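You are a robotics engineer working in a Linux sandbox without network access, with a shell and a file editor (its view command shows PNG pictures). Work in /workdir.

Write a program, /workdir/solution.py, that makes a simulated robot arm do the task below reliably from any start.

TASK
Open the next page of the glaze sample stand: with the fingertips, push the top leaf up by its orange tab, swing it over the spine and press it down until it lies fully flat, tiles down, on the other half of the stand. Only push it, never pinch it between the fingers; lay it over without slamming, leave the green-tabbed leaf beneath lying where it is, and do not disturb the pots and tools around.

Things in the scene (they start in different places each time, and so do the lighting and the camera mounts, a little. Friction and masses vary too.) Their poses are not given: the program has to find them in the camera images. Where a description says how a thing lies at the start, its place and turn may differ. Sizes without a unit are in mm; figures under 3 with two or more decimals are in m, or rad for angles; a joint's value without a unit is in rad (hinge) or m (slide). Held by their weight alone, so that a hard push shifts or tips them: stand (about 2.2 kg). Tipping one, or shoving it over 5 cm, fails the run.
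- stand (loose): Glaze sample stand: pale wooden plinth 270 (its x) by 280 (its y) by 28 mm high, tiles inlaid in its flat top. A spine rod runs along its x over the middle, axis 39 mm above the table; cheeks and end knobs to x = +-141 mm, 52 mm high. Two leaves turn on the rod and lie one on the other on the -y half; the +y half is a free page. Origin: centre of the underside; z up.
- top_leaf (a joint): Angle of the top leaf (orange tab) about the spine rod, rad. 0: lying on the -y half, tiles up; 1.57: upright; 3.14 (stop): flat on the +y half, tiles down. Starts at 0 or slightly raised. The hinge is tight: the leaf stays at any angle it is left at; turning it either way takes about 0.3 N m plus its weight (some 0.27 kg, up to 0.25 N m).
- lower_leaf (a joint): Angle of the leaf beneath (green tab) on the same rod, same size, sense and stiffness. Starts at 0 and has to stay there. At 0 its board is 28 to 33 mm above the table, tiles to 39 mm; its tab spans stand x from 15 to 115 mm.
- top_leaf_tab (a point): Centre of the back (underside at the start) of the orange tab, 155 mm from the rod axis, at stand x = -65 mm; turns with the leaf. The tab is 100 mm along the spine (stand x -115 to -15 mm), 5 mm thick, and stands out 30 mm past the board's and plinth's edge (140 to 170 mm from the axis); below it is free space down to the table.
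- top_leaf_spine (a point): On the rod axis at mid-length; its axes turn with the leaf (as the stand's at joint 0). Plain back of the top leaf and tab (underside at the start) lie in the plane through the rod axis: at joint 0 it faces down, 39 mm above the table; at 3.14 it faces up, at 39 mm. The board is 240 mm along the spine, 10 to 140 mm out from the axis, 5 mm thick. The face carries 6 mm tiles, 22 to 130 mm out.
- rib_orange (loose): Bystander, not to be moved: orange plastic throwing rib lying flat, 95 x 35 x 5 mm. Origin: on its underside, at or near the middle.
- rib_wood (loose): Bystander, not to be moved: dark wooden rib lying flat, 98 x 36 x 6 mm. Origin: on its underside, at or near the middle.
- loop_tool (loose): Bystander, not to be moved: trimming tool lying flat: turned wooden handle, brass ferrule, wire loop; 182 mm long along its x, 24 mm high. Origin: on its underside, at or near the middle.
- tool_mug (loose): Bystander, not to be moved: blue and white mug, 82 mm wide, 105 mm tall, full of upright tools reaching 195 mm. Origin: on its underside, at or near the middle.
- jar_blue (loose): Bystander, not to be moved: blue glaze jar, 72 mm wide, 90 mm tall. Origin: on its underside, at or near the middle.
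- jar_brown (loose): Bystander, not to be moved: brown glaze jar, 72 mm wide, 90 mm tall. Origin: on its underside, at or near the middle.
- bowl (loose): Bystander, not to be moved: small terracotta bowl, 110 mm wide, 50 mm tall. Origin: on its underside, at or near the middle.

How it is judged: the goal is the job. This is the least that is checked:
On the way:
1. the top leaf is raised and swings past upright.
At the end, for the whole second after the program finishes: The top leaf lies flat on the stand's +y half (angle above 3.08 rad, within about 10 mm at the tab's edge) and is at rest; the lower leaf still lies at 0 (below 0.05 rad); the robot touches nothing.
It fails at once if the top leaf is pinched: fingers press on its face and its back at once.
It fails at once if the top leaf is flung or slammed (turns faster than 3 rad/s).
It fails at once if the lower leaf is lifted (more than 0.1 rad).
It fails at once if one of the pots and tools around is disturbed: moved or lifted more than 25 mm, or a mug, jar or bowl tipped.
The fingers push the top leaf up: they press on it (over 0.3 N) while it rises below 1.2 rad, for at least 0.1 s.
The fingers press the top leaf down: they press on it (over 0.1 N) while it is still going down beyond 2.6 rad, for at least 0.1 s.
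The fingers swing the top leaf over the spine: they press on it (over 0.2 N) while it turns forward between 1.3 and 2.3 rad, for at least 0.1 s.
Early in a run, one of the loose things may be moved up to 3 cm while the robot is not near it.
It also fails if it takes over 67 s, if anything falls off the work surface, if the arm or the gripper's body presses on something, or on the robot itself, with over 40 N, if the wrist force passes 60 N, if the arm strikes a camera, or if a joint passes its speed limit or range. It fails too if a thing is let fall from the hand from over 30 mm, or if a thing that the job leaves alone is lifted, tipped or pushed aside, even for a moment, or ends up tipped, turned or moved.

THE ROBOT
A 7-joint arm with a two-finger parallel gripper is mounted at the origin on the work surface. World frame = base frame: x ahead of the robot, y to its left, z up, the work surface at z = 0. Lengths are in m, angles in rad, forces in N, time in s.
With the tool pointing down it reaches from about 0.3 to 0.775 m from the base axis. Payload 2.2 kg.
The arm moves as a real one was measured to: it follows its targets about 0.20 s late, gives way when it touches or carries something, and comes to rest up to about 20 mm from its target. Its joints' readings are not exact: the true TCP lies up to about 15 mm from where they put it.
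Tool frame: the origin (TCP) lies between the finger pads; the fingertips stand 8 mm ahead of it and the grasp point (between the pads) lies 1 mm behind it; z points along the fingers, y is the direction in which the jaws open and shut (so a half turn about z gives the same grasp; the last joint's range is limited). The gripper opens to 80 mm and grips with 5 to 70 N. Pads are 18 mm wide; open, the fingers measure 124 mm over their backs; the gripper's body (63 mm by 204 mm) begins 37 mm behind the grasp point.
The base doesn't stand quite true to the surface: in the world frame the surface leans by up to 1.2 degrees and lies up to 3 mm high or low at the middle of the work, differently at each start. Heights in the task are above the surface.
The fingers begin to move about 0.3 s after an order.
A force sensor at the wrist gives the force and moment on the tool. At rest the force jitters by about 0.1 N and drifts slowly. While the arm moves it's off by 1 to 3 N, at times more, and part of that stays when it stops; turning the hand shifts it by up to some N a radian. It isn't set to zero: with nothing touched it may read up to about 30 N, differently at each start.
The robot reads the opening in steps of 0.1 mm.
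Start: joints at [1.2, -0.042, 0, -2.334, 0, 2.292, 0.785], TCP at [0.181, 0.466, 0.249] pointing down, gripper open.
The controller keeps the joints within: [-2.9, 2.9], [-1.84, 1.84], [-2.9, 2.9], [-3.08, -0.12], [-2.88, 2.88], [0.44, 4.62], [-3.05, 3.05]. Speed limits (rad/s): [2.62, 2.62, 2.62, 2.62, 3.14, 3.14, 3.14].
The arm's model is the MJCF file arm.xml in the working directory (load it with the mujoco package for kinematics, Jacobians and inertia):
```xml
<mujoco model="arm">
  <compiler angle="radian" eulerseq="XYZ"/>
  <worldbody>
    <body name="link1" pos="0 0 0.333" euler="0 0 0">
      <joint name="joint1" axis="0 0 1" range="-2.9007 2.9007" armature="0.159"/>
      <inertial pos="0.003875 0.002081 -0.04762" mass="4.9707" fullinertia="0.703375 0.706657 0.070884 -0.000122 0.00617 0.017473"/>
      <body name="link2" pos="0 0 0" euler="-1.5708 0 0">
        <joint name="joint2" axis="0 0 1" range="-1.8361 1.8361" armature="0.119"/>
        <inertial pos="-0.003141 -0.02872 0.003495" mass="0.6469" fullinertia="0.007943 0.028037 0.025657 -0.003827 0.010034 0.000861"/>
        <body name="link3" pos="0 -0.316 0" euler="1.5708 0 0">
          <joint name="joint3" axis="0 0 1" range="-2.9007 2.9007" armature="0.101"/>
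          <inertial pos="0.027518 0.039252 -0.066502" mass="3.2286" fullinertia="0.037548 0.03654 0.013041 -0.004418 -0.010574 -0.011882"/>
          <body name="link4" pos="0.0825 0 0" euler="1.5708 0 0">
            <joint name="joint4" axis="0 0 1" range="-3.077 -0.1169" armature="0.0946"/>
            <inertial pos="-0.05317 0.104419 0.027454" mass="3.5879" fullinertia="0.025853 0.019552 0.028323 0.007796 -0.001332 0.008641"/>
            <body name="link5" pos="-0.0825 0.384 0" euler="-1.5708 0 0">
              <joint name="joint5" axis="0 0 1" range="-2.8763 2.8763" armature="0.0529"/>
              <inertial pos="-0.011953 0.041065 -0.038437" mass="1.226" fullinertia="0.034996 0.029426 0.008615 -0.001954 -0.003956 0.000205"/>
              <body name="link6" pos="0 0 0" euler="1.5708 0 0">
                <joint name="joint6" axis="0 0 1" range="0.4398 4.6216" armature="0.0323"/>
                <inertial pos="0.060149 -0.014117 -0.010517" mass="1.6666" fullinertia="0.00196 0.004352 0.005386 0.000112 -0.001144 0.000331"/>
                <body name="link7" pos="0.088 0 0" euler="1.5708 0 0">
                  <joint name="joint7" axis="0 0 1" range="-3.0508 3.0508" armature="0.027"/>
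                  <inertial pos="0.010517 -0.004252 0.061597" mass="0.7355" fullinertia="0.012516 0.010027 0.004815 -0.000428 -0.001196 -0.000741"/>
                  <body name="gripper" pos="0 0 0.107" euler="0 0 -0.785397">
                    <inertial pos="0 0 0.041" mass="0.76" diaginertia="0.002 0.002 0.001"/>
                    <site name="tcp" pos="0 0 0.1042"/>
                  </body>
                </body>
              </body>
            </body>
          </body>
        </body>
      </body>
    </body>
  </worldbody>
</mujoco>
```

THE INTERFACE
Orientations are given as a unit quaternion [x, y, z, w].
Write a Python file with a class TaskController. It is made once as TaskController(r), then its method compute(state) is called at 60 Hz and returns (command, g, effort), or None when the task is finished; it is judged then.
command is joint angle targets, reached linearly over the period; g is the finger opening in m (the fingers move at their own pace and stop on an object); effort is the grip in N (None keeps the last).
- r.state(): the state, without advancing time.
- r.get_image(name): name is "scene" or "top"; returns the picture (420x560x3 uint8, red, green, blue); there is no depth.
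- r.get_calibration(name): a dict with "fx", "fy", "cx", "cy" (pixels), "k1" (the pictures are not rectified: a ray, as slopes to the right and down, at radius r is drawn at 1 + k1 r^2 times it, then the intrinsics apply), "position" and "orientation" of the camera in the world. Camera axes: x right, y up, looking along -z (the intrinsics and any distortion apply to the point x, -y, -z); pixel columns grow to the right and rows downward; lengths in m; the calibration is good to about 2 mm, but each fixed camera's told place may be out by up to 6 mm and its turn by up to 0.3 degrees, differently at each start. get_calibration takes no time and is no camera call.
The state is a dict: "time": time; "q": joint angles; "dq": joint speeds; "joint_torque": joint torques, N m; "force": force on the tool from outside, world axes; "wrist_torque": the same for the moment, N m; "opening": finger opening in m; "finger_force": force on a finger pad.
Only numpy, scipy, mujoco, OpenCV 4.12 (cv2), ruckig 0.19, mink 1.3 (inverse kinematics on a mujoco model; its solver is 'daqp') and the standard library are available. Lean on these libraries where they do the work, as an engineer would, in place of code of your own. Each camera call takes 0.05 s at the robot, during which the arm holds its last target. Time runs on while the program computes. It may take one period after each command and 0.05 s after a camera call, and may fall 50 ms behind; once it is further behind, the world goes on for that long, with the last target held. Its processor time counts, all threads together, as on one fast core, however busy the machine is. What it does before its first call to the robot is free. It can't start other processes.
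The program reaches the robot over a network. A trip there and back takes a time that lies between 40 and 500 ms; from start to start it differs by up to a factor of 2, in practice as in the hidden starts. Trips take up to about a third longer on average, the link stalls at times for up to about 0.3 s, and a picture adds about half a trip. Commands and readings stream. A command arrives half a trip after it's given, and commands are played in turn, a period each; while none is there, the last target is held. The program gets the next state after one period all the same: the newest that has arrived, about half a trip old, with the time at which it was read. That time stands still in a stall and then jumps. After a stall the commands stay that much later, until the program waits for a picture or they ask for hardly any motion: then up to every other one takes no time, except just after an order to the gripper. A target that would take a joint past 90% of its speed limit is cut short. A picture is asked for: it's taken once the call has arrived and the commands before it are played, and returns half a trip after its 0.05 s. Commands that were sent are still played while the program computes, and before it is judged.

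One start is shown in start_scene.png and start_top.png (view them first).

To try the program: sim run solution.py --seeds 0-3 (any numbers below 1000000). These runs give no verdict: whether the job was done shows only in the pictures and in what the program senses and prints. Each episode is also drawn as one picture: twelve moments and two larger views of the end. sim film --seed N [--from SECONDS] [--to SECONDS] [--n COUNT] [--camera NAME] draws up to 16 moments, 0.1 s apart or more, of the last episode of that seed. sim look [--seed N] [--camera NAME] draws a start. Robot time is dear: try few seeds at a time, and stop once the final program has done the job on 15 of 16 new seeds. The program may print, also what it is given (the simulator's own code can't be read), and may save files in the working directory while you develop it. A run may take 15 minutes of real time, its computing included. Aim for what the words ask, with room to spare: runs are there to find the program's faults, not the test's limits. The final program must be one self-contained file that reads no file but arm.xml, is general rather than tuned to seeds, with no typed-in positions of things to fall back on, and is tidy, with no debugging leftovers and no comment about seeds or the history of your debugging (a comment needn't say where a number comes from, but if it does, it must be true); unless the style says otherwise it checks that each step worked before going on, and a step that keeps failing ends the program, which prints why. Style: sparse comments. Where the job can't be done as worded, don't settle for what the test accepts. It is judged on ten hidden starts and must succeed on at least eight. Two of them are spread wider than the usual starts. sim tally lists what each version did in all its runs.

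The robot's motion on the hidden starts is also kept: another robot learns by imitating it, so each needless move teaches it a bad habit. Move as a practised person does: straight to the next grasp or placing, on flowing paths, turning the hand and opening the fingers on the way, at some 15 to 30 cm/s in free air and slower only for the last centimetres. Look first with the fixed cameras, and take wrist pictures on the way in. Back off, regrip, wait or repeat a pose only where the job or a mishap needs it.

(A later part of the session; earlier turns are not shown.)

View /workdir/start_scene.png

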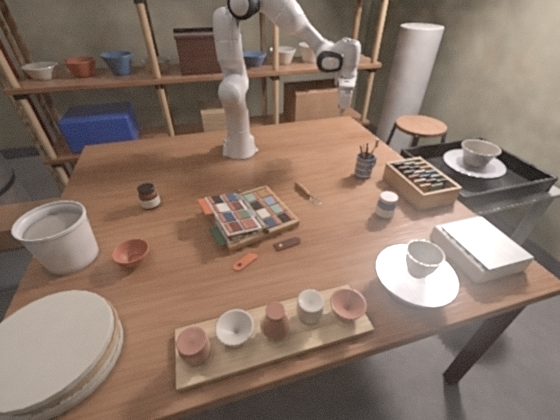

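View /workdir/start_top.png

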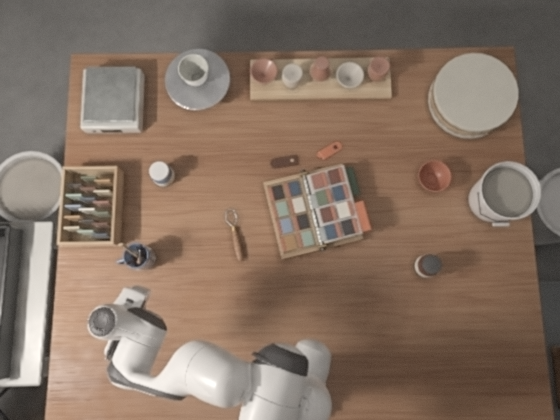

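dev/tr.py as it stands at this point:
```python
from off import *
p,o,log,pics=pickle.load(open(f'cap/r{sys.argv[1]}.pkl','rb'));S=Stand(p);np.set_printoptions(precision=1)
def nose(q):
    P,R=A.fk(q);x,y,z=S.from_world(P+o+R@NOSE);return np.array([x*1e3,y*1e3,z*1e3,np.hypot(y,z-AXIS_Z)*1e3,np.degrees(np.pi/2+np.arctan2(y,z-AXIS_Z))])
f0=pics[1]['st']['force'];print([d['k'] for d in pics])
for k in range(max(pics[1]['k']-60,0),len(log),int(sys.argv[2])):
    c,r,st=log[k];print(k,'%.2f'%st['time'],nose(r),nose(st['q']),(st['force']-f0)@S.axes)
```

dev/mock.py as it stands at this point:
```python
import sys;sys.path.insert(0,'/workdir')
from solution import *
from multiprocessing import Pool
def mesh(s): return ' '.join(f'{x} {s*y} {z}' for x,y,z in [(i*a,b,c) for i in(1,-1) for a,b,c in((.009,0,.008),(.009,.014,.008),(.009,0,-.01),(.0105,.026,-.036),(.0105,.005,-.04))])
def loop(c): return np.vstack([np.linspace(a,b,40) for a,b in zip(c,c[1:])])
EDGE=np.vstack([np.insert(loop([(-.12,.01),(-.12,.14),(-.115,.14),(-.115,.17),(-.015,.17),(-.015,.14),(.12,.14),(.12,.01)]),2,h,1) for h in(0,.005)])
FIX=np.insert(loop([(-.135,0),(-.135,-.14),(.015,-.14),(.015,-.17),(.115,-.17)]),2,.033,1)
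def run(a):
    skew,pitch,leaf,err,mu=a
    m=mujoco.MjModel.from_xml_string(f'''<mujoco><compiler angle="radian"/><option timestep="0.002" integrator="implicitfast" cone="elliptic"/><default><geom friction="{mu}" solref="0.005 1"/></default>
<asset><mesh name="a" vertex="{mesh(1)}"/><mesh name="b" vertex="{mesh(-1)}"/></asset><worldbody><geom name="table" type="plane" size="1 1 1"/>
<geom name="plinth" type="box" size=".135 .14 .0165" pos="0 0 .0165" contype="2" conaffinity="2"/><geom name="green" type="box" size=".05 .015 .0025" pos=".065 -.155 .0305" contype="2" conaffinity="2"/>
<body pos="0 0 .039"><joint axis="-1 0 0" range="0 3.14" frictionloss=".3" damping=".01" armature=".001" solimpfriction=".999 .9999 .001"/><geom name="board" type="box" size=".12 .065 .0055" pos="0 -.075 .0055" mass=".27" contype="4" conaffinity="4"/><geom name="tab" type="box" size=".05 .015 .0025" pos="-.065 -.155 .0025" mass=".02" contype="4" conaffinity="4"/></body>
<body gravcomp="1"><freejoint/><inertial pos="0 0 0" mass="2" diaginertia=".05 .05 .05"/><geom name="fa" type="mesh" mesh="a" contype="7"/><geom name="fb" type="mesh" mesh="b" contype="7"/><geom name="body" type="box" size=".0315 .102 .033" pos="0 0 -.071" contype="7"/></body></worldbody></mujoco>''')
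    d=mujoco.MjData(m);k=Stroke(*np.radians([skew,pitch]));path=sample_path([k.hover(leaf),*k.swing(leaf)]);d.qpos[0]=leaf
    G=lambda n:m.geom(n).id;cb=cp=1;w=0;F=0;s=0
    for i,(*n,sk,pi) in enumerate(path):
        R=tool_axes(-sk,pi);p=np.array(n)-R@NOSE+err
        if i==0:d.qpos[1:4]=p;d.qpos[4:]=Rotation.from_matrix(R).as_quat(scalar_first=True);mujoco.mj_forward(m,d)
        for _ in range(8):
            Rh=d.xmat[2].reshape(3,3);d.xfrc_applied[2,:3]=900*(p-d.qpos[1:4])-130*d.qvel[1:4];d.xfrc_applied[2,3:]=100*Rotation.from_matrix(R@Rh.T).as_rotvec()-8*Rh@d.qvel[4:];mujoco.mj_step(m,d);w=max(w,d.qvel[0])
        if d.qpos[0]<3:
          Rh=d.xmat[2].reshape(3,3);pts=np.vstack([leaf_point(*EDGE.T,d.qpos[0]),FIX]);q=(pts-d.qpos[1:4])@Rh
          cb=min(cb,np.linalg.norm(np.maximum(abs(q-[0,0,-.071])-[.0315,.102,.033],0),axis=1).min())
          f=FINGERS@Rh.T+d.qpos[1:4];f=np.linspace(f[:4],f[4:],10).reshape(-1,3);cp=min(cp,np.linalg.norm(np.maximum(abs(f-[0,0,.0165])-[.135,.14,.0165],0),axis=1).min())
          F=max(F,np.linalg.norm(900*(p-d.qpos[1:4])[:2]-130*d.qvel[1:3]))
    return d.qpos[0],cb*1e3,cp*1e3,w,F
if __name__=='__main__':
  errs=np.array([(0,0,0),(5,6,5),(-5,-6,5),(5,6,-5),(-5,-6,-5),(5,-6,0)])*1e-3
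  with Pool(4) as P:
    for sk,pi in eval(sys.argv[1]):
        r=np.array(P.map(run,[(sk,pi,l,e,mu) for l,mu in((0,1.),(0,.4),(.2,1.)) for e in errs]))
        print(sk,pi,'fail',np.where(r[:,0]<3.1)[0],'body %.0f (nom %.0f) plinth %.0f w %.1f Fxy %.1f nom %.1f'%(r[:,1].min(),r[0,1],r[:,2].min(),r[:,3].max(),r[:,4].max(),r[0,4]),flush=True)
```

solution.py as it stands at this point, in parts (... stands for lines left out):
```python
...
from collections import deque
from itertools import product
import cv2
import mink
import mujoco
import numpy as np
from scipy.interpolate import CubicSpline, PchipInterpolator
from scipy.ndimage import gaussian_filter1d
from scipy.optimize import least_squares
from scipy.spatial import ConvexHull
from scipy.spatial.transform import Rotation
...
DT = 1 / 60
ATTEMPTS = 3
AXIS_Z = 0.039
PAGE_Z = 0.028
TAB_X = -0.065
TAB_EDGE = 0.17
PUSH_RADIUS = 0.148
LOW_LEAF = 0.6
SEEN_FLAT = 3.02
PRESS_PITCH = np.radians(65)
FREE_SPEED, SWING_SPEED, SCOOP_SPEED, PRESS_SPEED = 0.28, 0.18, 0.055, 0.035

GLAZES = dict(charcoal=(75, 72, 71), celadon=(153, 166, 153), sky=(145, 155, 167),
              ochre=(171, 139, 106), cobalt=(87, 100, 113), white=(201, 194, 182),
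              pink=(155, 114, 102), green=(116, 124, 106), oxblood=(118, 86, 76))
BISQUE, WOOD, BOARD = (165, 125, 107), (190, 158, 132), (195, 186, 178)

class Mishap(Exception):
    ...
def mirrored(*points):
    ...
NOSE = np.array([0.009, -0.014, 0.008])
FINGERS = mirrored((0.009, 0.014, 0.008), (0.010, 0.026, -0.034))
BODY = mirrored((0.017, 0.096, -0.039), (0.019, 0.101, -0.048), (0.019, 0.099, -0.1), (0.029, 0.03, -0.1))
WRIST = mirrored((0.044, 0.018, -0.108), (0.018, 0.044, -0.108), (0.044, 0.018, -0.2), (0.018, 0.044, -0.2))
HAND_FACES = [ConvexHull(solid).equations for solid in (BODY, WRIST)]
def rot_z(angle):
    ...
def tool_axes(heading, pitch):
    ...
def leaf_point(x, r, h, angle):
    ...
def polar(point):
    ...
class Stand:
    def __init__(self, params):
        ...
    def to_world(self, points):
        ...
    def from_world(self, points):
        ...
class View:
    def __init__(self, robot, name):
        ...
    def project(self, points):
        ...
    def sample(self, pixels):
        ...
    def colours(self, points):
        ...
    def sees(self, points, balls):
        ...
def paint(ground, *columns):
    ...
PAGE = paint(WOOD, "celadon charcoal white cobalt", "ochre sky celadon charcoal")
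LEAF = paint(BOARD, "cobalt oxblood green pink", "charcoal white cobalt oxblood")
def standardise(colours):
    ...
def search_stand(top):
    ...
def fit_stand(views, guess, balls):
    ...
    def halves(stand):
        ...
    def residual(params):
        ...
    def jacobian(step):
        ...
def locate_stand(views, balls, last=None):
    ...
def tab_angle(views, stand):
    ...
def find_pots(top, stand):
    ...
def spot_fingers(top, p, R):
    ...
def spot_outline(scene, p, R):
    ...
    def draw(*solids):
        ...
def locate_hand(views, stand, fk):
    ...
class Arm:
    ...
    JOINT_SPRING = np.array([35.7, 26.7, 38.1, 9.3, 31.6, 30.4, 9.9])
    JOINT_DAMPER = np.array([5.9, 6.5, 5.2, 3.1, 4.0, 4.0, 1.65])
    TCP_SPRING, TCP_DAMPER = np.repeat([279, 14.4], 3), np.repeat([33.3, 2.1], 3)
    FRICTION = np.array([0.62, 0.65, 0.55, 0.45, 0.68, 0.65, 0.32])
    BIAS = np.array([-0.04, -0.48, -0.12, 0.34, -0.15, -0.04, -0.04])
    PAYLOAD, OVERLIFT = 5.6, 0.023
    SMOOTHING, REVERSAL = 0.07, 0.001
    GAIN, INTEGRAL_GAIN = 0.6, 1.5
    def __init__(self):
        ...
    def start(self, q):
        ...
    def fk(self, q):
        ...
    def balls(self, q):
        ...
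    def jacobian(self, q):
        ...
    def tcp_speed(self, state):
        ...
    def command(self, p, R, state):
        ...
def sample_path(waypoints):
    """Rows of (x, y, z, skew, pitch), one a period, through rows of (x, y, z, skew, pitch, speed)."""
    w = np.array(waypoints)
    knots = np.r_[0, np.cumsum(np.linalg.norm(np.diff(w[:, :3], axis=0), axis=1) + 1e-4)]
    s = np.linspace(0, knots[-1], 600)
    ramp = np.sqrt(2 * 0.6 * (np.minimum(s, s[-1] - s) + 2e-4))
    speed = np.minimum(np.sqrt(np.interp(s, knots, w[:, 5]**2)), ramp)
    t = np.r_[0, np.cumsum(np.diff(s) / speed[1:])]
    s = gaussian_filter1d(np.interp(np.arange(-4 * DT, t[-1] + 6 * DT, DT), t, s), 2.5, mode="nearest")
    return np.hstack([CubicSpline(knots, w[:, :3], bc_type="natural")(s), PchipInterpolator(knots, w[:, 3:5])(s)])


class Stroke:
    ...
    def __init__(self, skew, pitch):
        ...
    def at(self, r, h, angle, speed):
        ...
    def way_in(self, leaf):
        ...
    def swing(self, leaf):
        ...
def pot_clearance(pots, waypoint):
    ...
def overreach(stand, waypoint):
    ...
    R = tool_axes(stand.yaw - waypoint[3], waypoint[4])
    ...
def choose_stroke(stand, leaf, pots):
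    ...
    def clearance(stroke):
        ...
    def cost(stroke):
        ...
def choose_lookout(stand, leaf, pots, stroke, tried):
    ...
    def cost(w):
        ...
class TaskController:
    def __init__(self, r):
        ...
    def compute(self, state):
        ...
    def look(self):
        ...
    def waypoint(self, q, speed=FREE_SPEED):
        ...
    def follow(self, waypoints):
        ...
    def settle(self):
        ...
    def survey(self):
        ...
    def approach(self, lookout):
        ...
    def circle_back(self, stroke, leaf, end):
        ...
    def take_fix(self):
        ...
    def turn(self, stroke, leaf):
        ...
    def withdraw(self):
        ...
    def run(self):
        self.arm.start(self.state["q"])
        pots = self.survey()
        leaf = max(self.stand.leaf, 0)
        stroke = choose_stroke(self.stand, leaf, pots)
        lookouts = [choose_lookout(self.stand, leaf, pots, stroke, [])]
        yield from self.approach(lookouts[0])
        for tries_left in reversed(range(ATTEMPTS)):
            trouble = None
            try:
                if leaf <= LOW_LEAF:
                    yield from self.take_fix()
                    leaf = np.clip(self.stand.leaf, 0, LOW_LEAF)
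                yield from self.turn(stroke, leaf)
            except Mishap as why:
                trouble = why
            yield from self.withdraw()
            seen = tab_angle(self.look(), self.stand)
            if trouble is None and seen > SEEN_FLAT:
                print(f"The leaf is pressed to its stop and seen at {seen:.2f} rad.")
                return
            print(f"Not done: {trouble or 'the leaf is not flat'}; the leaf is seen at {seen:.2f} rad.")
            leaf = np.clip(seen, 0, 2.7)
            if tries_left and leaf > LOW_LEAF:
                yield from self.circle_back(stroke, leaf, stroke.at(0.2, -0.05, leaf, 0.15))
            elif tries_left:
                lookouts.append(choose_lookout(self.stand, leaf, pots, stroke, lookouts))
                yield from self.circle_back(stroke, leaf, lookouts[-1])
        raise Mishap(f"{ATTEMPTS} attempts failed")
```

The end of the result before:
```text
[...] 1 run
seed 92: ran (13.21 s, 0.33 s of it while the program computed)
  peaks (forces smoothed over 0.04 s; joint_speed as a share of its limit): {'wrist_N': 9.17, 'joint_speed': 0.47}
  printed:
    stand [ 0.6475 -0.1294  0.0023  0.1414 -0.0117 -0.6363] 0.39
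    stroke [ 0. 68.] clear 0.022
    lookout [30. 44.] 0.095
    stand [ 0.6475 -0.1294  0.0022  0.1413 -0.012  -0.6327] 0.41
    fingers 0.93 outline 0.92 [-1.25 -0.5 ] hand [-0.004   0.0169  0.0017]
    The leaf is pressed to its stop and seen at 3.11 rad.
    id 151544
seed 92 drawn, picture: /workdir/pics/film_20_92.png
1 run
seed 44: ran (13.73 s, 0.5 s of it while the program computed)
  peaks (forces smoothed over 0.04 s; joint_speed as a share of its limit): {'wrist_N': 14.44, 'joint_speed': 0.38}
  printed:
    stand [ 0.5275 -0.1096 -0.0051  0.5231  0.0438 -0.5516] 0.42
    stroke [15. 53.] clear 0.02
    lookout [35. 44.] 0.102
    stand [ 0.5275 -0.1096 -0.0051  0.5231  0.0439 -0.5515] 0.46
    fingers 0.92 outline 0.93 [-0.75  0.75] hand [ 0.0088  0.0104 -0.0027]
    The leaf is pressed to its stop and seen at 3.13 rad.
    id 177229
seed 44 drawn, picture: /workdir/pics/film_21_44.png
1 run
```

```bash
cd /workdir/dev; python tr.py 152521 7; python tr.py 151544 7; python tr.py 177229 7 | tail -25
```

View /workdir/pics/film_19_83.png

```text
[0, 247, 639]
187 3.60 [ -40.4 -106.1  195.1  188.8   55.8] [-30.1 -64.1 221.7 193.6  70.7] [ 0.7 -0.8 -0.5]
194 3.72 [ -46.3 -126.4  180.5  189.7   48.2] [-35.6 -88.2 206.7 189.5  62.3] [ 0.4 -0.1  0.2]
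201 3.83 [ -52.  -144.9  166.5  193.    41.3] [ -41.4 -110.   192.   188.5   54.3] [-1.   1.1  0.1]
208 3.95 [ -57.6 -161.7  153.3  198.1   35.2] [ -47.  -129.9  178.1  190.3   47. ] [-0.9 -0.4  0.4]
215 4.07 [ -62.4 -176.1  141.9  203.9   30.3] [ -52.  -148.   165.   194.4   40.4] [ 0.5  0.5 -0.5]
222 4.18 [ -65.4 -184.9  134.8  208.2   27.4] [ -57.2 -164.5  152.6  199.9   34.6] [-0.4 -1.   0.1]
229 4.30 [ -66.4 -187.9  132.4  209.8   26.4] [ -62.2 -177.8  141.8  205.4   30. ] [-0.1 -0.7 -0.4]
236 4.42 [ -66.5 -188.3  132.1  210.1   26.3] [ -65.5 -185.3  135.3  208.8   27.4] [ 0.1 -0.7 -0.9]
243 4.53 [ -66.5 -188.3  132.1  210.1   26.3] [ -66.5 -187.7  133.3  210.1   26.7] [-0.4 -0.3 -0.3]
250 4.96 [ -66.6 -188.4  131.7  209.9   26.2] [ -67.2 -188.5  132.5  210.4   26.4] [-0.1 -0.3  0.2]
257 5.08 [ -67.9 -188.9  126.5  208.2   24.8] [ -67.2 -188.5  132.3  210.4   26.3] [-0.3 -0.2  0. ]
264 5.19 [ -71.  -190.2  114.   204.5   21.5] [ -67.3 -188.4  131.2  209.7   26.1] [ 0.  -1.1 -0. ]
271 5.31 [ -75.1 -191.6   94.   199.4   16. ] [ -68.2 -188.1  124.1  206.4   24.4] [-0.6 -0.9  0.9]
278 5.42 [ -78.  -192.    72.   194.8    9.7] [ -70.2 -186.9  110.   200.    20.8] [ 0.7 -1.3  0.8]
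285 5.53 [ -79.1 -191.4   52.8  191.9    4.1] [ -73.6 -187.3   90.9  194.4   15.5] [1.3 0.7 0.5]
292 5.66 [ -79.4 -189.7   36.4  189.7   -0.8] [ -78.8 -190.    68.8  192.3    8.9] [-0.2  0.1  0.8]
299 5.78 [ -79.3 -186.6   24.1  187.2   -4.6] [ -82.7 -193.2   49.8  193.5    3.2] [ 0.2 -0.3  0.4]
306 5.89 [ -79.1 -182.    16.9  183.4   -6.9] [ -85.4 -192.3   34.5  192.4   -1.3] [-0.2 -0.6  0.1]
313 6.01 [ -79.  -176.6   14.2  178.3   -8. ] [ -83.9 -188.6   24.3  189.2   -4.4] [ 0. -1.  0.]
320 6.12 [ -79.  -170.7   14.7  172.4   -8.1] [ -80.3 -182.3   18.5  183.4   -6.4] [ 0.7  0.  -0.6]
327 6.24 [ -79.  -164.5   17.6  165.9   -7.4] [ -77.8 -175.2   15.8  176.7   -7.5] [-0.3 -0.3  0.3]
334 6.36 [ -79.  -159.5   22.1  160.4   -6. ] [ -77.8 -169.3   14.1  171.1   -8.4] [ 0.7 -0.1 -0.3]
341 6.47 [ -79.  -156.8   28.   157.2   -4. ] [ -79.9 -164.    15.6  165.6   -8.1] [ 0.5 -0.3 -0.2]
348 6.59 [ -79.  -156.5   35.   156.5   -1.5] [ -81.2 -160.1   20.4  161.1   -6.6] [0.2 0.1 0.2]
355 6.71 [ -79.  -157.4   43.   157.5    1.5] [ -80.4 -158.7   27.2  159.2   -4.2] [-0.  -0.4 -1.4]
362 6.83 [ -79.  -158.    51.8  158.5    4.6] [ -79.2 -160.    33.8  160.    -1.8] [ 0.3 -1.7 -2.9]
369 6.94 [ -79.  -157.    61.7  158.7    8.2] [ -79.1 -160.9   39.9  160.9    0.3] [-0.1 -1.3 -3.1]
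376 7.06 [ -79.  -154.5   72.8  158.2   12.3] [ -79.1 -160.5   47.   160.7    2.9] [-0.6 -1.5 -3.5]
383 7.17 [ -79.  -150.8   85.4  157.8   17.1] [ -79.4 -159.1   56.1  160.     6.1] [-0.1 -1.5 -2.7]
390 7.29 [ -79.  -145.8   99.8  157.9   22.6] [ -79.5 -156.6   67.2  159.1   10.2] [-1.4 -2.4 -2.6]
397 7.41 [ -79.  -138.3  115.6  158.    29. ] [ -79.7 -152.8   80.1  158.3   15. ] [-1.5 -1.5 -2.3]
404 7.53 [ -79.  -127.5  132.2  158.    36.2] [ -79.8 -147.5   94.5  157.6   20.6] [-1.8 -1.8 -2.7]
411 7.64 [ -79.  -114.1  148.2  158.    43.8] [ -79.4 -140.2  110.6  157.4   27. ] [-1.9 -2.1 -2.3]
418 7.76 [-79.  -98.7 162.5 158.1  51.4] [ -79.  -129.9  127.4  157.1   34.2] [-1.6 -1.6 -2.5]
425 7.88 [-79.  -81.2 174.  157.5  59. ] [ -78.9 -116.7  143.8  156.8   41.9] [-1.7 -1.6 -1.8]
432 7.99 [-79.  -61.8 181.8 155.5  66.6] [ -79.1 -101.6  158.2  156.6   49.5] [-0.7 -1.5 -1.8]
439 8.11 [-79.  -41.4 186.8 153.5  74.4] [-79.2 -85.2 170.1 156.3  57. ] [-1.7 -2.6 -0. ]
446 8.22 [-79.  -20.6 189.2 151.6  82.2] [-79.1 -67.4 180.  156.2  64.5] [-2.2 -3.2  1. ]
453 8.34 [-79.    0.3 188.6 149.6  90.1] [-78.5 -48.  187.3 155.9  72.1] [-1.1 -3.7  1.6]
460 8.46 [-79.   21.1 185.8 148.3  98.2] [-77.6 -26.9 191.1 154.5  80. ] [-0.4 -3.3  3.5]
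467 8.57 [-79.   41.5 181.  147.9 106.3] [-76.8  -4.9 190.7 151.8  88.1] [-0.3 -3.1  2.9]
474 8.68 [-79.   61.1 173.8 148.  114.4] [-76.4  15.4 187.7 149.5  95.9] [ 0.8 -2.6  3.2]
481 8.81 [-79.   79.5 163.8 148.  122.5] [-76.3  38.2 182.2 148.2 104.9] [ 0.9 -1.6  3.9]
488 8.93 [-79.   96.3 151.3 148.  130.6] [-76.1  58.7 175.4 148.5 113.3] [ 2.6 -1.3  2.6]
495 9.04 [-79.  111.2 136.7 148.  138.7] [-75.8  77.2 166.4 149.  121.2] [ 1.6 -0.7  3.2]
502 9.16 [-79.  123.6 120.4 148.  146.6] [-75.7  94.4 154.1 148.9 129.4] [1.7 0.1 2.4]
509 9.28 [-79.  132.6 104.9 148.1 153.6] [-76.2 109.5 138.9 148.2 137.6] [ 1.4 -0.2  1.7]
516 9.39 [-79.  138.   91.7 147.8 159.1] [-77.  121.8 122.2 147.5 145.7] [ 1.5 -0.2  1.5]
523 9.51 [-79.  141.6  80.5 147.5 163.7] [-78.5 130.6 106.1 146.8 152.8] [1.6 0.  1.3]
530 9.60 [-79.  144.3  71.7 148.  167.2] [-79.4 135.3  95.2 146.5 157.4] [ 1.2 -0.3  1.9]
537 9.74 [-79.  146.5  64.9 148.8 170. ] [-79.9 140.   81.5 146.3 163.1] [ 1.2 -0.7  1.3]
544 9.86 [-79.  147.8  59.9 149.3 171.9] [-79.8 142.3  73.1 146.3 166.5] [ 0.9 -1.   1.1]
551 9.97 [-79.  148.4  55.9 149.4 173.5] [-80.  144.1  66.5 146.7 169.2] [ 1.2 -1.3  1.6]
558 10.09 [-79.  148.6  51.8 149.1 175.1] [-80.4 145.7  61.2 147.4 171.3] [ 0.6 -1.3  1.3]
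565 10.21 [-79.  148.5  47.8 148.8 176.6] [-80.7 147.   56.9 148.1 173. ] [ 0.7 -1.5  1.2]
572 10.32 [-79.  148.3  43.7 148.4 178.2] [-80.7 147.7  52.8 148.4 174.7] [ 0.6 -1.7  1.2]
579 10.44 [-79.  148.1  40.8 148.1 179.3] [-80.4 147.9  49.4 148.2 176. ] [-7.1 -2.6 19.5]
586 10.56 [-79.1 148.   43.9 148.  178.1] [-80.3 147.9  49.4 148.2 176. ] [-8.1 -2.5 18.6]
593 10.68 [-79.6 147.4  54.8 148.3 173.9] [-80.4 147.9  49.3 148.2 176. ] [-6.8 -2.1 16.8]
600 10.78 [-80.3 145.8  73.5 149.8 166.7] [-80.5 147.7  50.  148.1 175.8] [-0.1 -0.2  1.9]
607 10.91 [-80.8 141.5  96.1 152.5 158. ] [-82.  146.8  54.6 147.6 173.9] [ 0.4 -0.5 -0.8]
614 11.03 [-80.8 134.8 118.1 156.3 149.6] [-82.7 145.4  67.4 148.2 168.9] [ 0.2  0.1 -1. ]
621 11.14 [-80.6 128.2 136.  160.8 142.9] [-81.2 142.1  87.8 150.3 161. ] [-0.3  0.2 -0.8]
628 11.26 [-80.5 124.2 146.4 164.2 139.1] [-78.5 136.4 110.4 154.  152.3] [-0.5  0.4  0.3]
635 11.38 [-80.4 123.  149.5 165.3 138.1] [-76.9 130.  129.8 158.6 145.1] [ 0.8 -0.5  1.4]
[0, 268, 645]
208 3.93 [-111.4 -114.5  153.1  161.7   44.9] [-125.5  -78.1  178.5  159.8   60.8] [ 0.  -0.5 -0.1]
215 4.05 [-104.2 -132.9  139.9  166.9   37.2] [-118.   -99.   164.8  160.1   51.8] [-0.9 -0.5 -0.4]
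222 4.17 [ -97.3 -150.1  127.3  174.1   30.5] [-110.5 -118.4  151.3  163.2   43.5] [ 0.8 -0.9 -0.1]
229 4.28 [ -90.8 -166.   115.4  182.8   24.7] [-103.3 -136.5  138.1  168.7   36. ] [ 0.1 -0.4 -0.2]
236 4.40 [ -85.1 -179.7  105.   191.5   20.2] [ -96.4 -153.6  125.5  176.3   29.4] [ 0.4 -0.2 -0.2]
243 4.52 [ -81.8 -187.8   98.9  197.1   17.7] [ -89.4 -169.3  114.3  185.3   24. ] [-0.4 -0.2  0.1]
250 4.63 [ -80.7 -190.3   97.   199.    16.9] [ -83.4 -181.9  105.6  193.7   20.1] [ 0.1 -0.3 -1.1]
257 4.75 [ -80.6 -190.7   96.7  199.2   16.8] [ -80.3 -188.9  100.7  198.7   18.1] [ 0.3 -0.2 -0.8]
264 4.87 [ -80.6 -190.7   96.7  199.2   16.8] [ -79.4 -191.3   99.2  200.6   17.5] [ 0.6 -0.2 -0. ]
271 5.28 [ -80.6 -190.7   96.3  199.1   16.7] [ -80.7 -191.9   96.6  200.4   16.7] [ 0.1 -0.2  0.1]
278 5.40 [ -80.3 -191.2   90.8  198.1   15.2] [ -80.6 -191.8   96.6  200.3   16.7] [-0.1 -0.2 -0.2]
285 5.52 [ -79.6 -192.2   77.4  196.    11.3] [ -79.8 -191.5   96.5  199.9   16.7] [-1.7 -1.  -0.9]
292 5.63 [ -79.1 -192.3   57.7  193.2    5.6] [ -76.6 -189.3   91.6  196.4   15.5] [-0.7 -2.1  0.3]
299 5.74 [ -78.9 -191.    40.4  191.     0.4] [ -74.1 -185.1   78.1  189.2   11.9] [1.  1.2 2.1]
306 5.87 [ -78.9 -188.1   26.5  188.5   -3.8] [ -75.1 -186.1   54.9  186.8    4.9] [2.5 1.2 1. ]
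313 5.98 [ -78.9 -183.5   17.2  184.8   -6.8] [ -83.3 -191.9   33.4  191.9   -1.7] [-0.5 -0.2 -1. ]
320 6.10 [ -79.  -177.9   12.6  179.8   -8.4] [ -88.1 -193.6   19.4  194.6   -5.8] [-1.1 -1.3 -0.9]
327 6.22 [ -79.  -171.7   11.8  173.8   -9. ] [ -84.2 -187.1   13.9  188.7   -7.7] [-0.3 -0.  -0.4]
334 6.33 [ -79.  -165.1   13.5  167.1   -8.8] [ -77.9 -178.2   12.2  180.2   -8.6] [ 0.4 -0.8  1. ]
341 6.45 [ -79.  -159.5   17.2  161.    -7.8] [ -75.7 -169.4   14.   171.2   -8.4] [ 0.5  0.9 -0.3]
348 6.56 [ -79.  -156.4   22.5  157.3   -6. ] [ -77.1 -162.7   15.4  164.4   -8.2] [ 0.6  0.5 -0.5]
355 6.68 [ -79.  -156.    29.3  156.3   -3.5] [ -80.5 -158.6   17.4  160.1   -7.8] [ 0.8  0.2 -1.8]
362 6.80 [ -79.  -157.2   37.4  157.2   -0.6] [ -81.4 -158.5   19.6  159.7   -7. ] [ 1.3 -1.6 -3.7]
369 6.92 [ -79.  -158.3   46.3  158.5    2.6] [ -80.9 -159.    23.7  159.7   -5.5] [-0.4 -1.8 -3.9]
376 7.03 [ -79.  -157.9   56.1  158.8    6.2] [ -80.8 -159.1   30.4  159.3   -3.1] [-0.2 -1.5 -3.4]
383 7.15 [ -79.  -155.8   67.   158.3   10.2] [ -80.4 -159.7   39.5  159.7    0.2] [-0.6 -1.3 -3.7]
390 7.27 [ -79.  -152.5   79.4  157.8   14.8] [ -79.6 -159.9   50.2  160.3    4. ] [-0.4 -1.8 -3.2]
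397 7.38 [ -79.  -148.1   93.8  157.9   20.3] [ -79.4 -158.3   61.8  159.9    8.2] [-0.2 -1.  -3.8]
404 7.50 [ -79.  -141.4  109.7  158.1   26.6] [ -79.6 -154.9   74.8  159.    13. ] [-1.4 -1.8 -3.5]
411 7.61 [ -79.  -131.6  126.5  158.    33.6] [ -79.8 -150.4   88.3  158.2   18.2] [-1.3 -1.5 -3.4]
418 7.72 [ -79.  -118.8  143.   157.9   41.2] [ -79.6 -143.4  104.4  157.6   24.5] [-1.  -2.6 -3.1]
425 7.85 [ -79.  -104.1  158.   158.1   48.8] [ -79.5 -133.1  122.7  157.2   32.2] [-1.2 -2.  -2.4]
432 7.97 [-79.  -87.4 170.6 158.   56.4] [ -79.6 -120.7  138.9  156.7   39.6] [-1.6 -1.6 -2.6]
439 8.08 [-79.  -68.5 179.5 156.3  64. ] [ -79.7 -106.2  153.6  156.3   47.2] [-1.5 -2.2 -1.5]
446 8.20 [-79.  -48.3 185.4 154.2  71.7] [-79.8 -89.7 166.5 155.9  54.9] [-1.  -3.6 -0.7]
453 8.31 [-79.  -27.7 188.7 152.3  79.5] [-79.8 -73.2 176.5 155.8  62. ] [-1.8 -3.2  1.2]
460 8.43 [-79.   -6.7 189.1 150.3  87.4] [-79.4 -52.3 185.5 155.5  70.4] [-0.6 -2.3  1.2]
467 8.55 [-79.   14.1 186.9 148.6  95.4] [-78.4 -31.1 189.6 153.8  78.3] [-0.9 -2.5  1.5]
474 8.67 [-79.   34.6 182.8 147.9 103.5] [-77.4  -9.1 189.8 151.   86.6] [ 0.1 -2.6  2.6]
481 8.78 [-79.   54.6 176.5 148.  111.7] [-76.8  12.7 186.9 148.4  94.9] [ 0.4 -2.   1.4]
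488 8.90 [-79.   73.5 167.5 148.  119.8] [-76.5  34.3 182.2 147.2 103.5] [ 0.7 -1.   2.2]
495 9.01 [-79.   90.9 155.8 148.  127.9] [-76.2  53.8 176.2 147.4 111.4] [ 1.8 -1.5  1.7]
502 9.13 [-79.  106.4 141.8 148.  136. ] [-76.   74.5 166.  147.3 120.4] [ 1.5 -0.7  1.4]
509 9.25 [-79.  119.8 125.9 148.  144. ] [-77.4  92.2 154.1 147.5 128.7] [ 1.2 -1.2  0.9]
516 9.37 [-79.  130.1 109.9 148.1 151.4] [-78.6 107.6 139.9 147.6 136.8] [ 0.9 -0.4  0.9]
523 9.48 [-79.  136.6  95.8 147.9 157.4] [-79.1 120.4 123.8 147.3 144.8] [0.5 0.1 0.9]
530 9.60 [-79.  140.5  84.  147.5 162.3] [-79.3 129.9 107.9 147.  152.1] [ 0.7 -0.3 -0.3]
537 9.72 [-79.  143.5  74.3 147.8 166.2] [-79.3 136.   94.3 146.8 157.9] [ 0.4 -0.1  0.4]
544 9.83 [-79.  145.9  66.9 148.6 169.2] [-79.4 140.2  82.9 146.9 162.6] [ 0.4 -0.2 -0.1]
551 9.95 [-79.  147.5  61.4 149.2 171.4] [-79.9 143.4  73.6 147.6 166.4] [ 0.5 -0.   0.2]
558 10.07 [-79.  148.3  57.2 149.4 173. ] [-80.2 146.   66.4 148.6 169.4] [ 0.8 -0.1  0.2]
565 10.18 [-79.  148.6  53.2 149.2 174.6] [-80.6 147.9  60.9 149.5 171.6] [0.5 0.2 0.5]
572 10.30 [-79.  148.5  49.1 148.9 176.1] [-80.7 148.8  56.5 149.9 173.3] [ 0.2 -0.   0.9]
579 10.42 [-79.  148.4  45.  148.5 177.7] [-80.6 148.9  52.5 149.5 174.8] [0.  0.  0.6]
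586 10.53 [-79.  148.2  42.8 148.3 178.5] [-80.2 148.8  49.9 149.2 175.8] [-4.   0.4  7.2]
593 10.64 [-79.2 148.1  46.8 148.3 177. ] [-80.1 148.8  49.9 149.2 175.8] [-4.5  0.7  7.8]
600 10.77 [-79.7 147.7  58.9 149.1 172.3] [-80.1 148.7  50.  149.1 175.8] [-4.6  0.6  6.4]
607 10.88 [-80.3 146.1  78.6 151.4 164.8] [-79.1 148.5  52.2 149.  174.9] [ 0.3  0.4 -1.2]
614 10.92 [-80.7 141.4 101.2 154.5 156.3] [-78.7 148.3  53.9 149.1 174.3] [ 0.3  0.2 -1. ]
621 11.12 [-80.7 134.5 122.8 158.4 148.1] [-77.4 146.6  78.3 151.8 165. ] [ 1.  -0.1  0.7]
628 11.23 [-80.5 128.2 139.2 162.7 142. ] [-78.  145.   91.3 154.2 160.2] [-0.   0.5  0.5]
635 11.35 [-80.4 124.7 147.9 165.6 138.9] [-79.9 142.1 101.7 155.4 156.2] [ 0.6  0.5 -0.5]
642 11.47 [-80.4 123.9 149.9 166.3 138.2] [-82.3 136.6 115.1 156.4 150.9] [-0.6  0.9 -0.6]
488 9.24 [-89.   36.8 182.4 148.  104.4] [-86.7  -9.2 186.5 147.8  86.4] [-0.1 -3.5  2.7]
495 9.36 [-89.   56.7 175.7 148.  112.5] [-86.5  12.6 185.5 147.   94.9] [ 1.3 -2.3  2.4]
502 9.47 [-89.   75.4 166.3 148.  120.6] [-86.2  33.9 182.3 147.2 103.3] [ 1.4 -1.6  0.8]
509 9.59 [-89.   92.6 154.4 148.  128.8] [-86.1  54.4 175.6 147.  111.7] [ 2.2 -0.7  1.4]
516 9.71 [-89.  108.  140.2 148.  136.8] [-86.7  73.5 165.7 146.4 120.1] [ 1.  -0.8  1.2]
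523 9.83 [-89.  121.  124.2 148.  144.8] [-88.5  92.2 151.7 145.7 129.3] [0.7 0.2 0.4]
530 9.94 [-89.  130.9 108.3 148.1 152.1] [-89.9 106.8 138.  145.6 137.2] [ 1.  -0.9 -0.3]
537 10.07 [-89.  137.   94.6 147.9 157.9] [-90.9 120.7 122.2 146.6 145.4] [ 0.5 -0.5  0.4]
544 10.18 [-89.  140.9  82.9 147.5 162.7] [-90.8 129.8 107.6 146.8 152.1] [-0.1  0.1  0.1]
551 10.30 [-89.  143.7  73.5 147.8 166.5] [-90.6 136.8  92.3 146.9 158.7] [ 0.6 -0.4  0.7]
558 10.41 [-89.  146.1  66.3 148.6 169.4] [-90.5 140.9  81.4 147.2 163.3] [ 0.5 -0.1  0.4]
565 10.53 [-88.9 147.6  60.9 149.2 171.5] [-90.7 144.1  72.1 147.9 167. ] [0.3 0.  0.6]
572 10.64 [-88.9 148.3  56.8 149.4 173.2] [-90.8 146.8  65.1 149.1 169.9] [0.2 0.2 0.6]
579 10.76 [-88.9 148.6  52.8 149.2 174.7] [-90.9 148.7  59.9 150.2 172. ] [0.4 0.1 0.2]
586 10.88 [-88.9 148.5  48.7 148.8 176.3] [-90.9 149.9  55.4 150.8 173.8] [ 0.4 -0.1  0.8]
593 11.00 [-88.9 148.3  44.6 148.4 177.8] [-91.1 150.4  51.3 150.9 175.3] [ 0.4 -0.4  0.7]
600 11.12 [-89.  148.2  41.7 148.2 178.9] [-90.8 150.   48.2 150.3 176.5] [-4.3  3.8 14.2]
607 11.22 [-89.1 148.2  44.8 148.3 177.8] [-90.7 149.9  48.2 150.2 176.5] [-5.6  4.  12.8]
614 11.35 [-89.8 148.3  55.7 149.3 173.6] [-90.6 149.9  48.2 150.1 176.5] [-5.3  4.1 11.7]
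621 11.46 [-90.7 147.6  74.5 151.8 166.5] [-90.5 149.6  49.5 150.  176. ] [ 0.5  1.  -1. ]
628 11.57 [-91.3 143.7  97.  154.9 158. ] [-89.7 148.6  56.4 149.6 173.3] [ 0.2  0.3 -1.5]
635 11.70 [-91.3 136.9 118.8 158.5 149.7] [-89.4 147.   73.6 151.  166.7] [ 0.4  0.6 -1. ]
642 11.81 [-91.1 130.2 136.1 162.4 143.3] [-90.2 143.6  93.2 153.5 159.3] [ 1.   0.8 -0.6]
649 11.93 [-90.9 126.2 145.7 165.3 139.8] [-90.7 137.2 114.7 156.7 151.1] [0.6 0.4 0.2]
656 12.05 [-90.9 125.2 148.3 166.2 138.9] [-89.8 129.8 132.8 160.1 144.1] [0.5 0.5 0.8]
```

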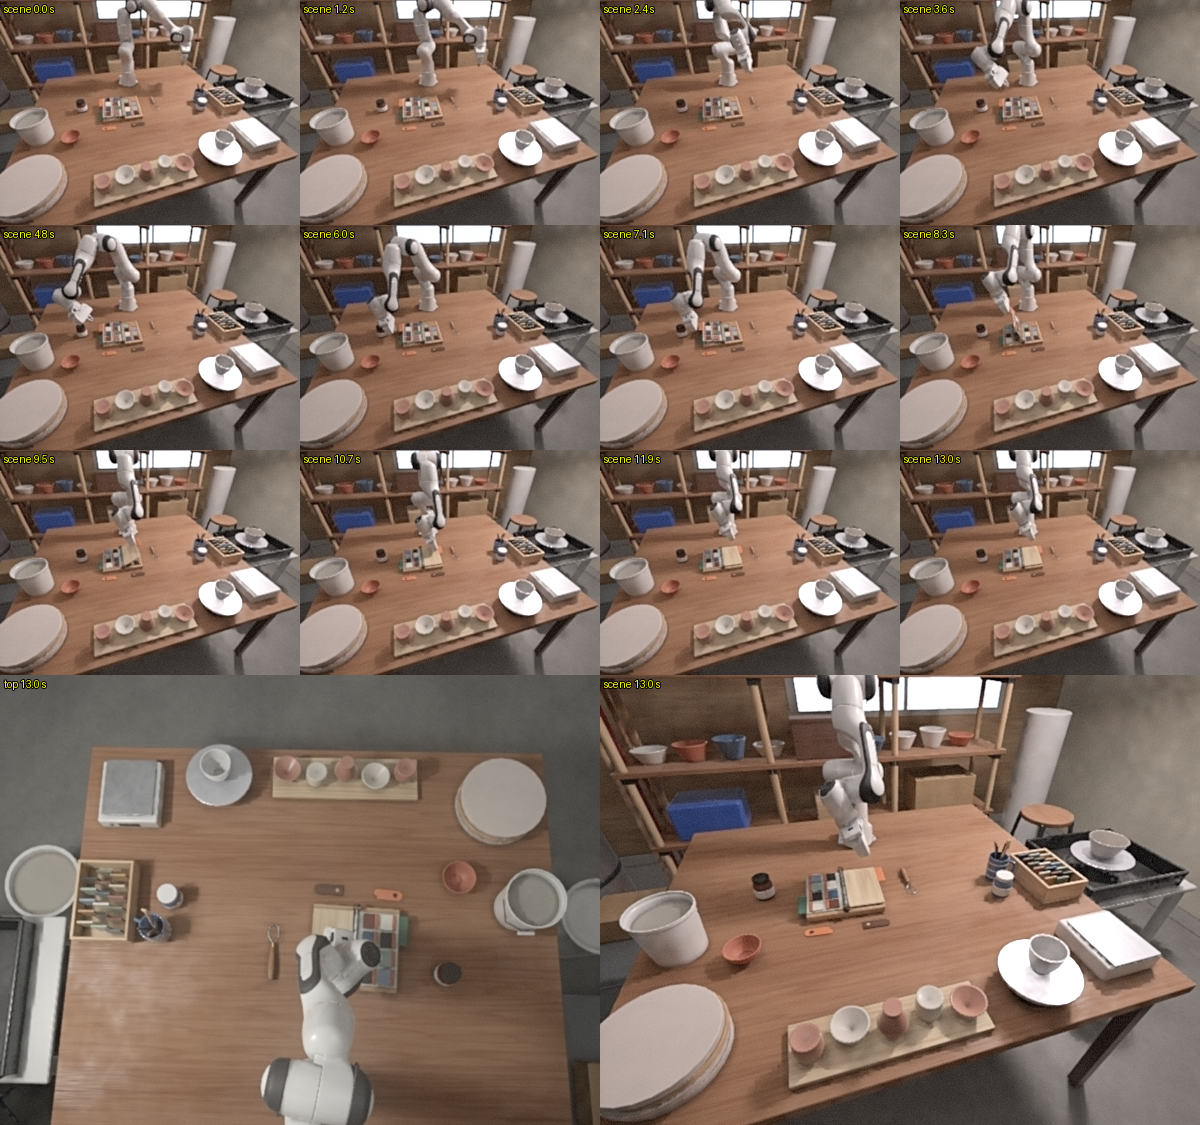

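```bash
cd /workdir; python - <<'E'
s=open('solution.py').read()
s=s.replace("0.28, 0.18, 0.055, 0.035","0.28, 0.18, 0.055, 0.027")
s=s.replace("np.diff(w[:, :3], axis=0), axis=1) + 1e-4)]","np.diff(w[:, :5], axis=0) * [1, 1, 1, 0.1, 0.1], axis=1) + 1e-4)]")
s=s.replace("leaf = max(self.stand.leaf, 0)","leaf = np.clip(self.stand.leaf, 0, LOW_LEAF)")
open('solution.py','w').write(s)
s=open('dev/mock.py').read()
s=s.replace("[k.hover(leaf),*k.swing(leaf)]","[[k.x,-.208,.095+.15*min(leaf,.3),k.skew,min(k.pitch,.77),.15],*k.way_in(leaf),*k.swing(leaf)]").replace("(.2,1.))","(.2,1.),(.45,.7))")
open('dev/mock.py','w').write(s)
E
(cd dev; OMP_NUM_THREADS=1 python mock.py "[(0,38),(20,41),(0,68),(20,68),(45,53),(60,38)]")
cat solution.py dev/tail.py > dev/fault.py; cat >> dev/fault.py <<'E'
_U=TaskController
class TaskController(_U):
    n=0
    def turn(s,stroke,leaf):
        s.n+=1
        if s.n==1: s.offset=s.offset+s.stand.axes@[0,.026,0]
        for c in super().turn(stroke,leaf):
            yield c
            if s.n==2 and polar(s.waypoint(s.state['q']))[1]>1.7: raise Mishap('injected')
E
sim run dev/fault.py --seeds 4
```

```text
0 38 fail [] body 12 (nom 20) plinth 7 w 1.4 Fxy 6.8 nom 3.6
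20 41 fail [] body 6 (nom 15) plinth 10 w 1.4 Fxy 9.1 nom 3.2
0 68 fail [] body 11 (nom 18) plinth 18 w 1.5 Fxy 11.4 nom 5.5
20 68 fail [] body 8 (nom 15) plinth 21 w 1.4 Fxy 13.4 nom 7.5
45 53 fail [] body 6 (nom 15) plinth 21 w 1.4 Fxy 14.3 nom 7.8
60 38 fail [] body 7 (nom 16) plinth 12 w 1.3 Fxy 15.5 nom 2.6
seed 4: ran (20.6 s, 0.4 s of it while the program computed)
  peaks (forces smoothed over 0.04 s; joint_speed as a share of its limit): {'wrist_N': 9.2, 'joint_speed': 0.41}
  printed:
    stand [ 0.5759 -0.0485  0.0024 -0.2921  0.1153  0.2495] 0.4
    stroke [ 0. 38.] clear 0.083
    lookout [ 0. 38.] 0.112
    stand [ 0.5759 -0.0485  0.0024 -0.2921  0.1153  0.2495] 0.4
    fingers 0.96 outline 0.92 [ 0. -1.] hand [-0.0039  0.0084  0.0041]
    Not done: the fingers do not feel the leaf; the leaf is seen at 0.16 rad.
    lookout [10. 38.] 0.119
    stand [ 0.5759 -0.0485  0.0024 -0.2921  0.1153  0.2495] 0.4
    fingers 0.96 outline 0.93 [ 0.   -0.25] hand [-0.0048  0.0068  0.001 ]
    Not done: injected; the leaf is seen at 1.96 rad.
    The leaf is pressed to its stop and seen at 3.12 rad.
    id 190036
seed 4 drawn, picture: /workdir/pics/film_22_4.png
1 run
```

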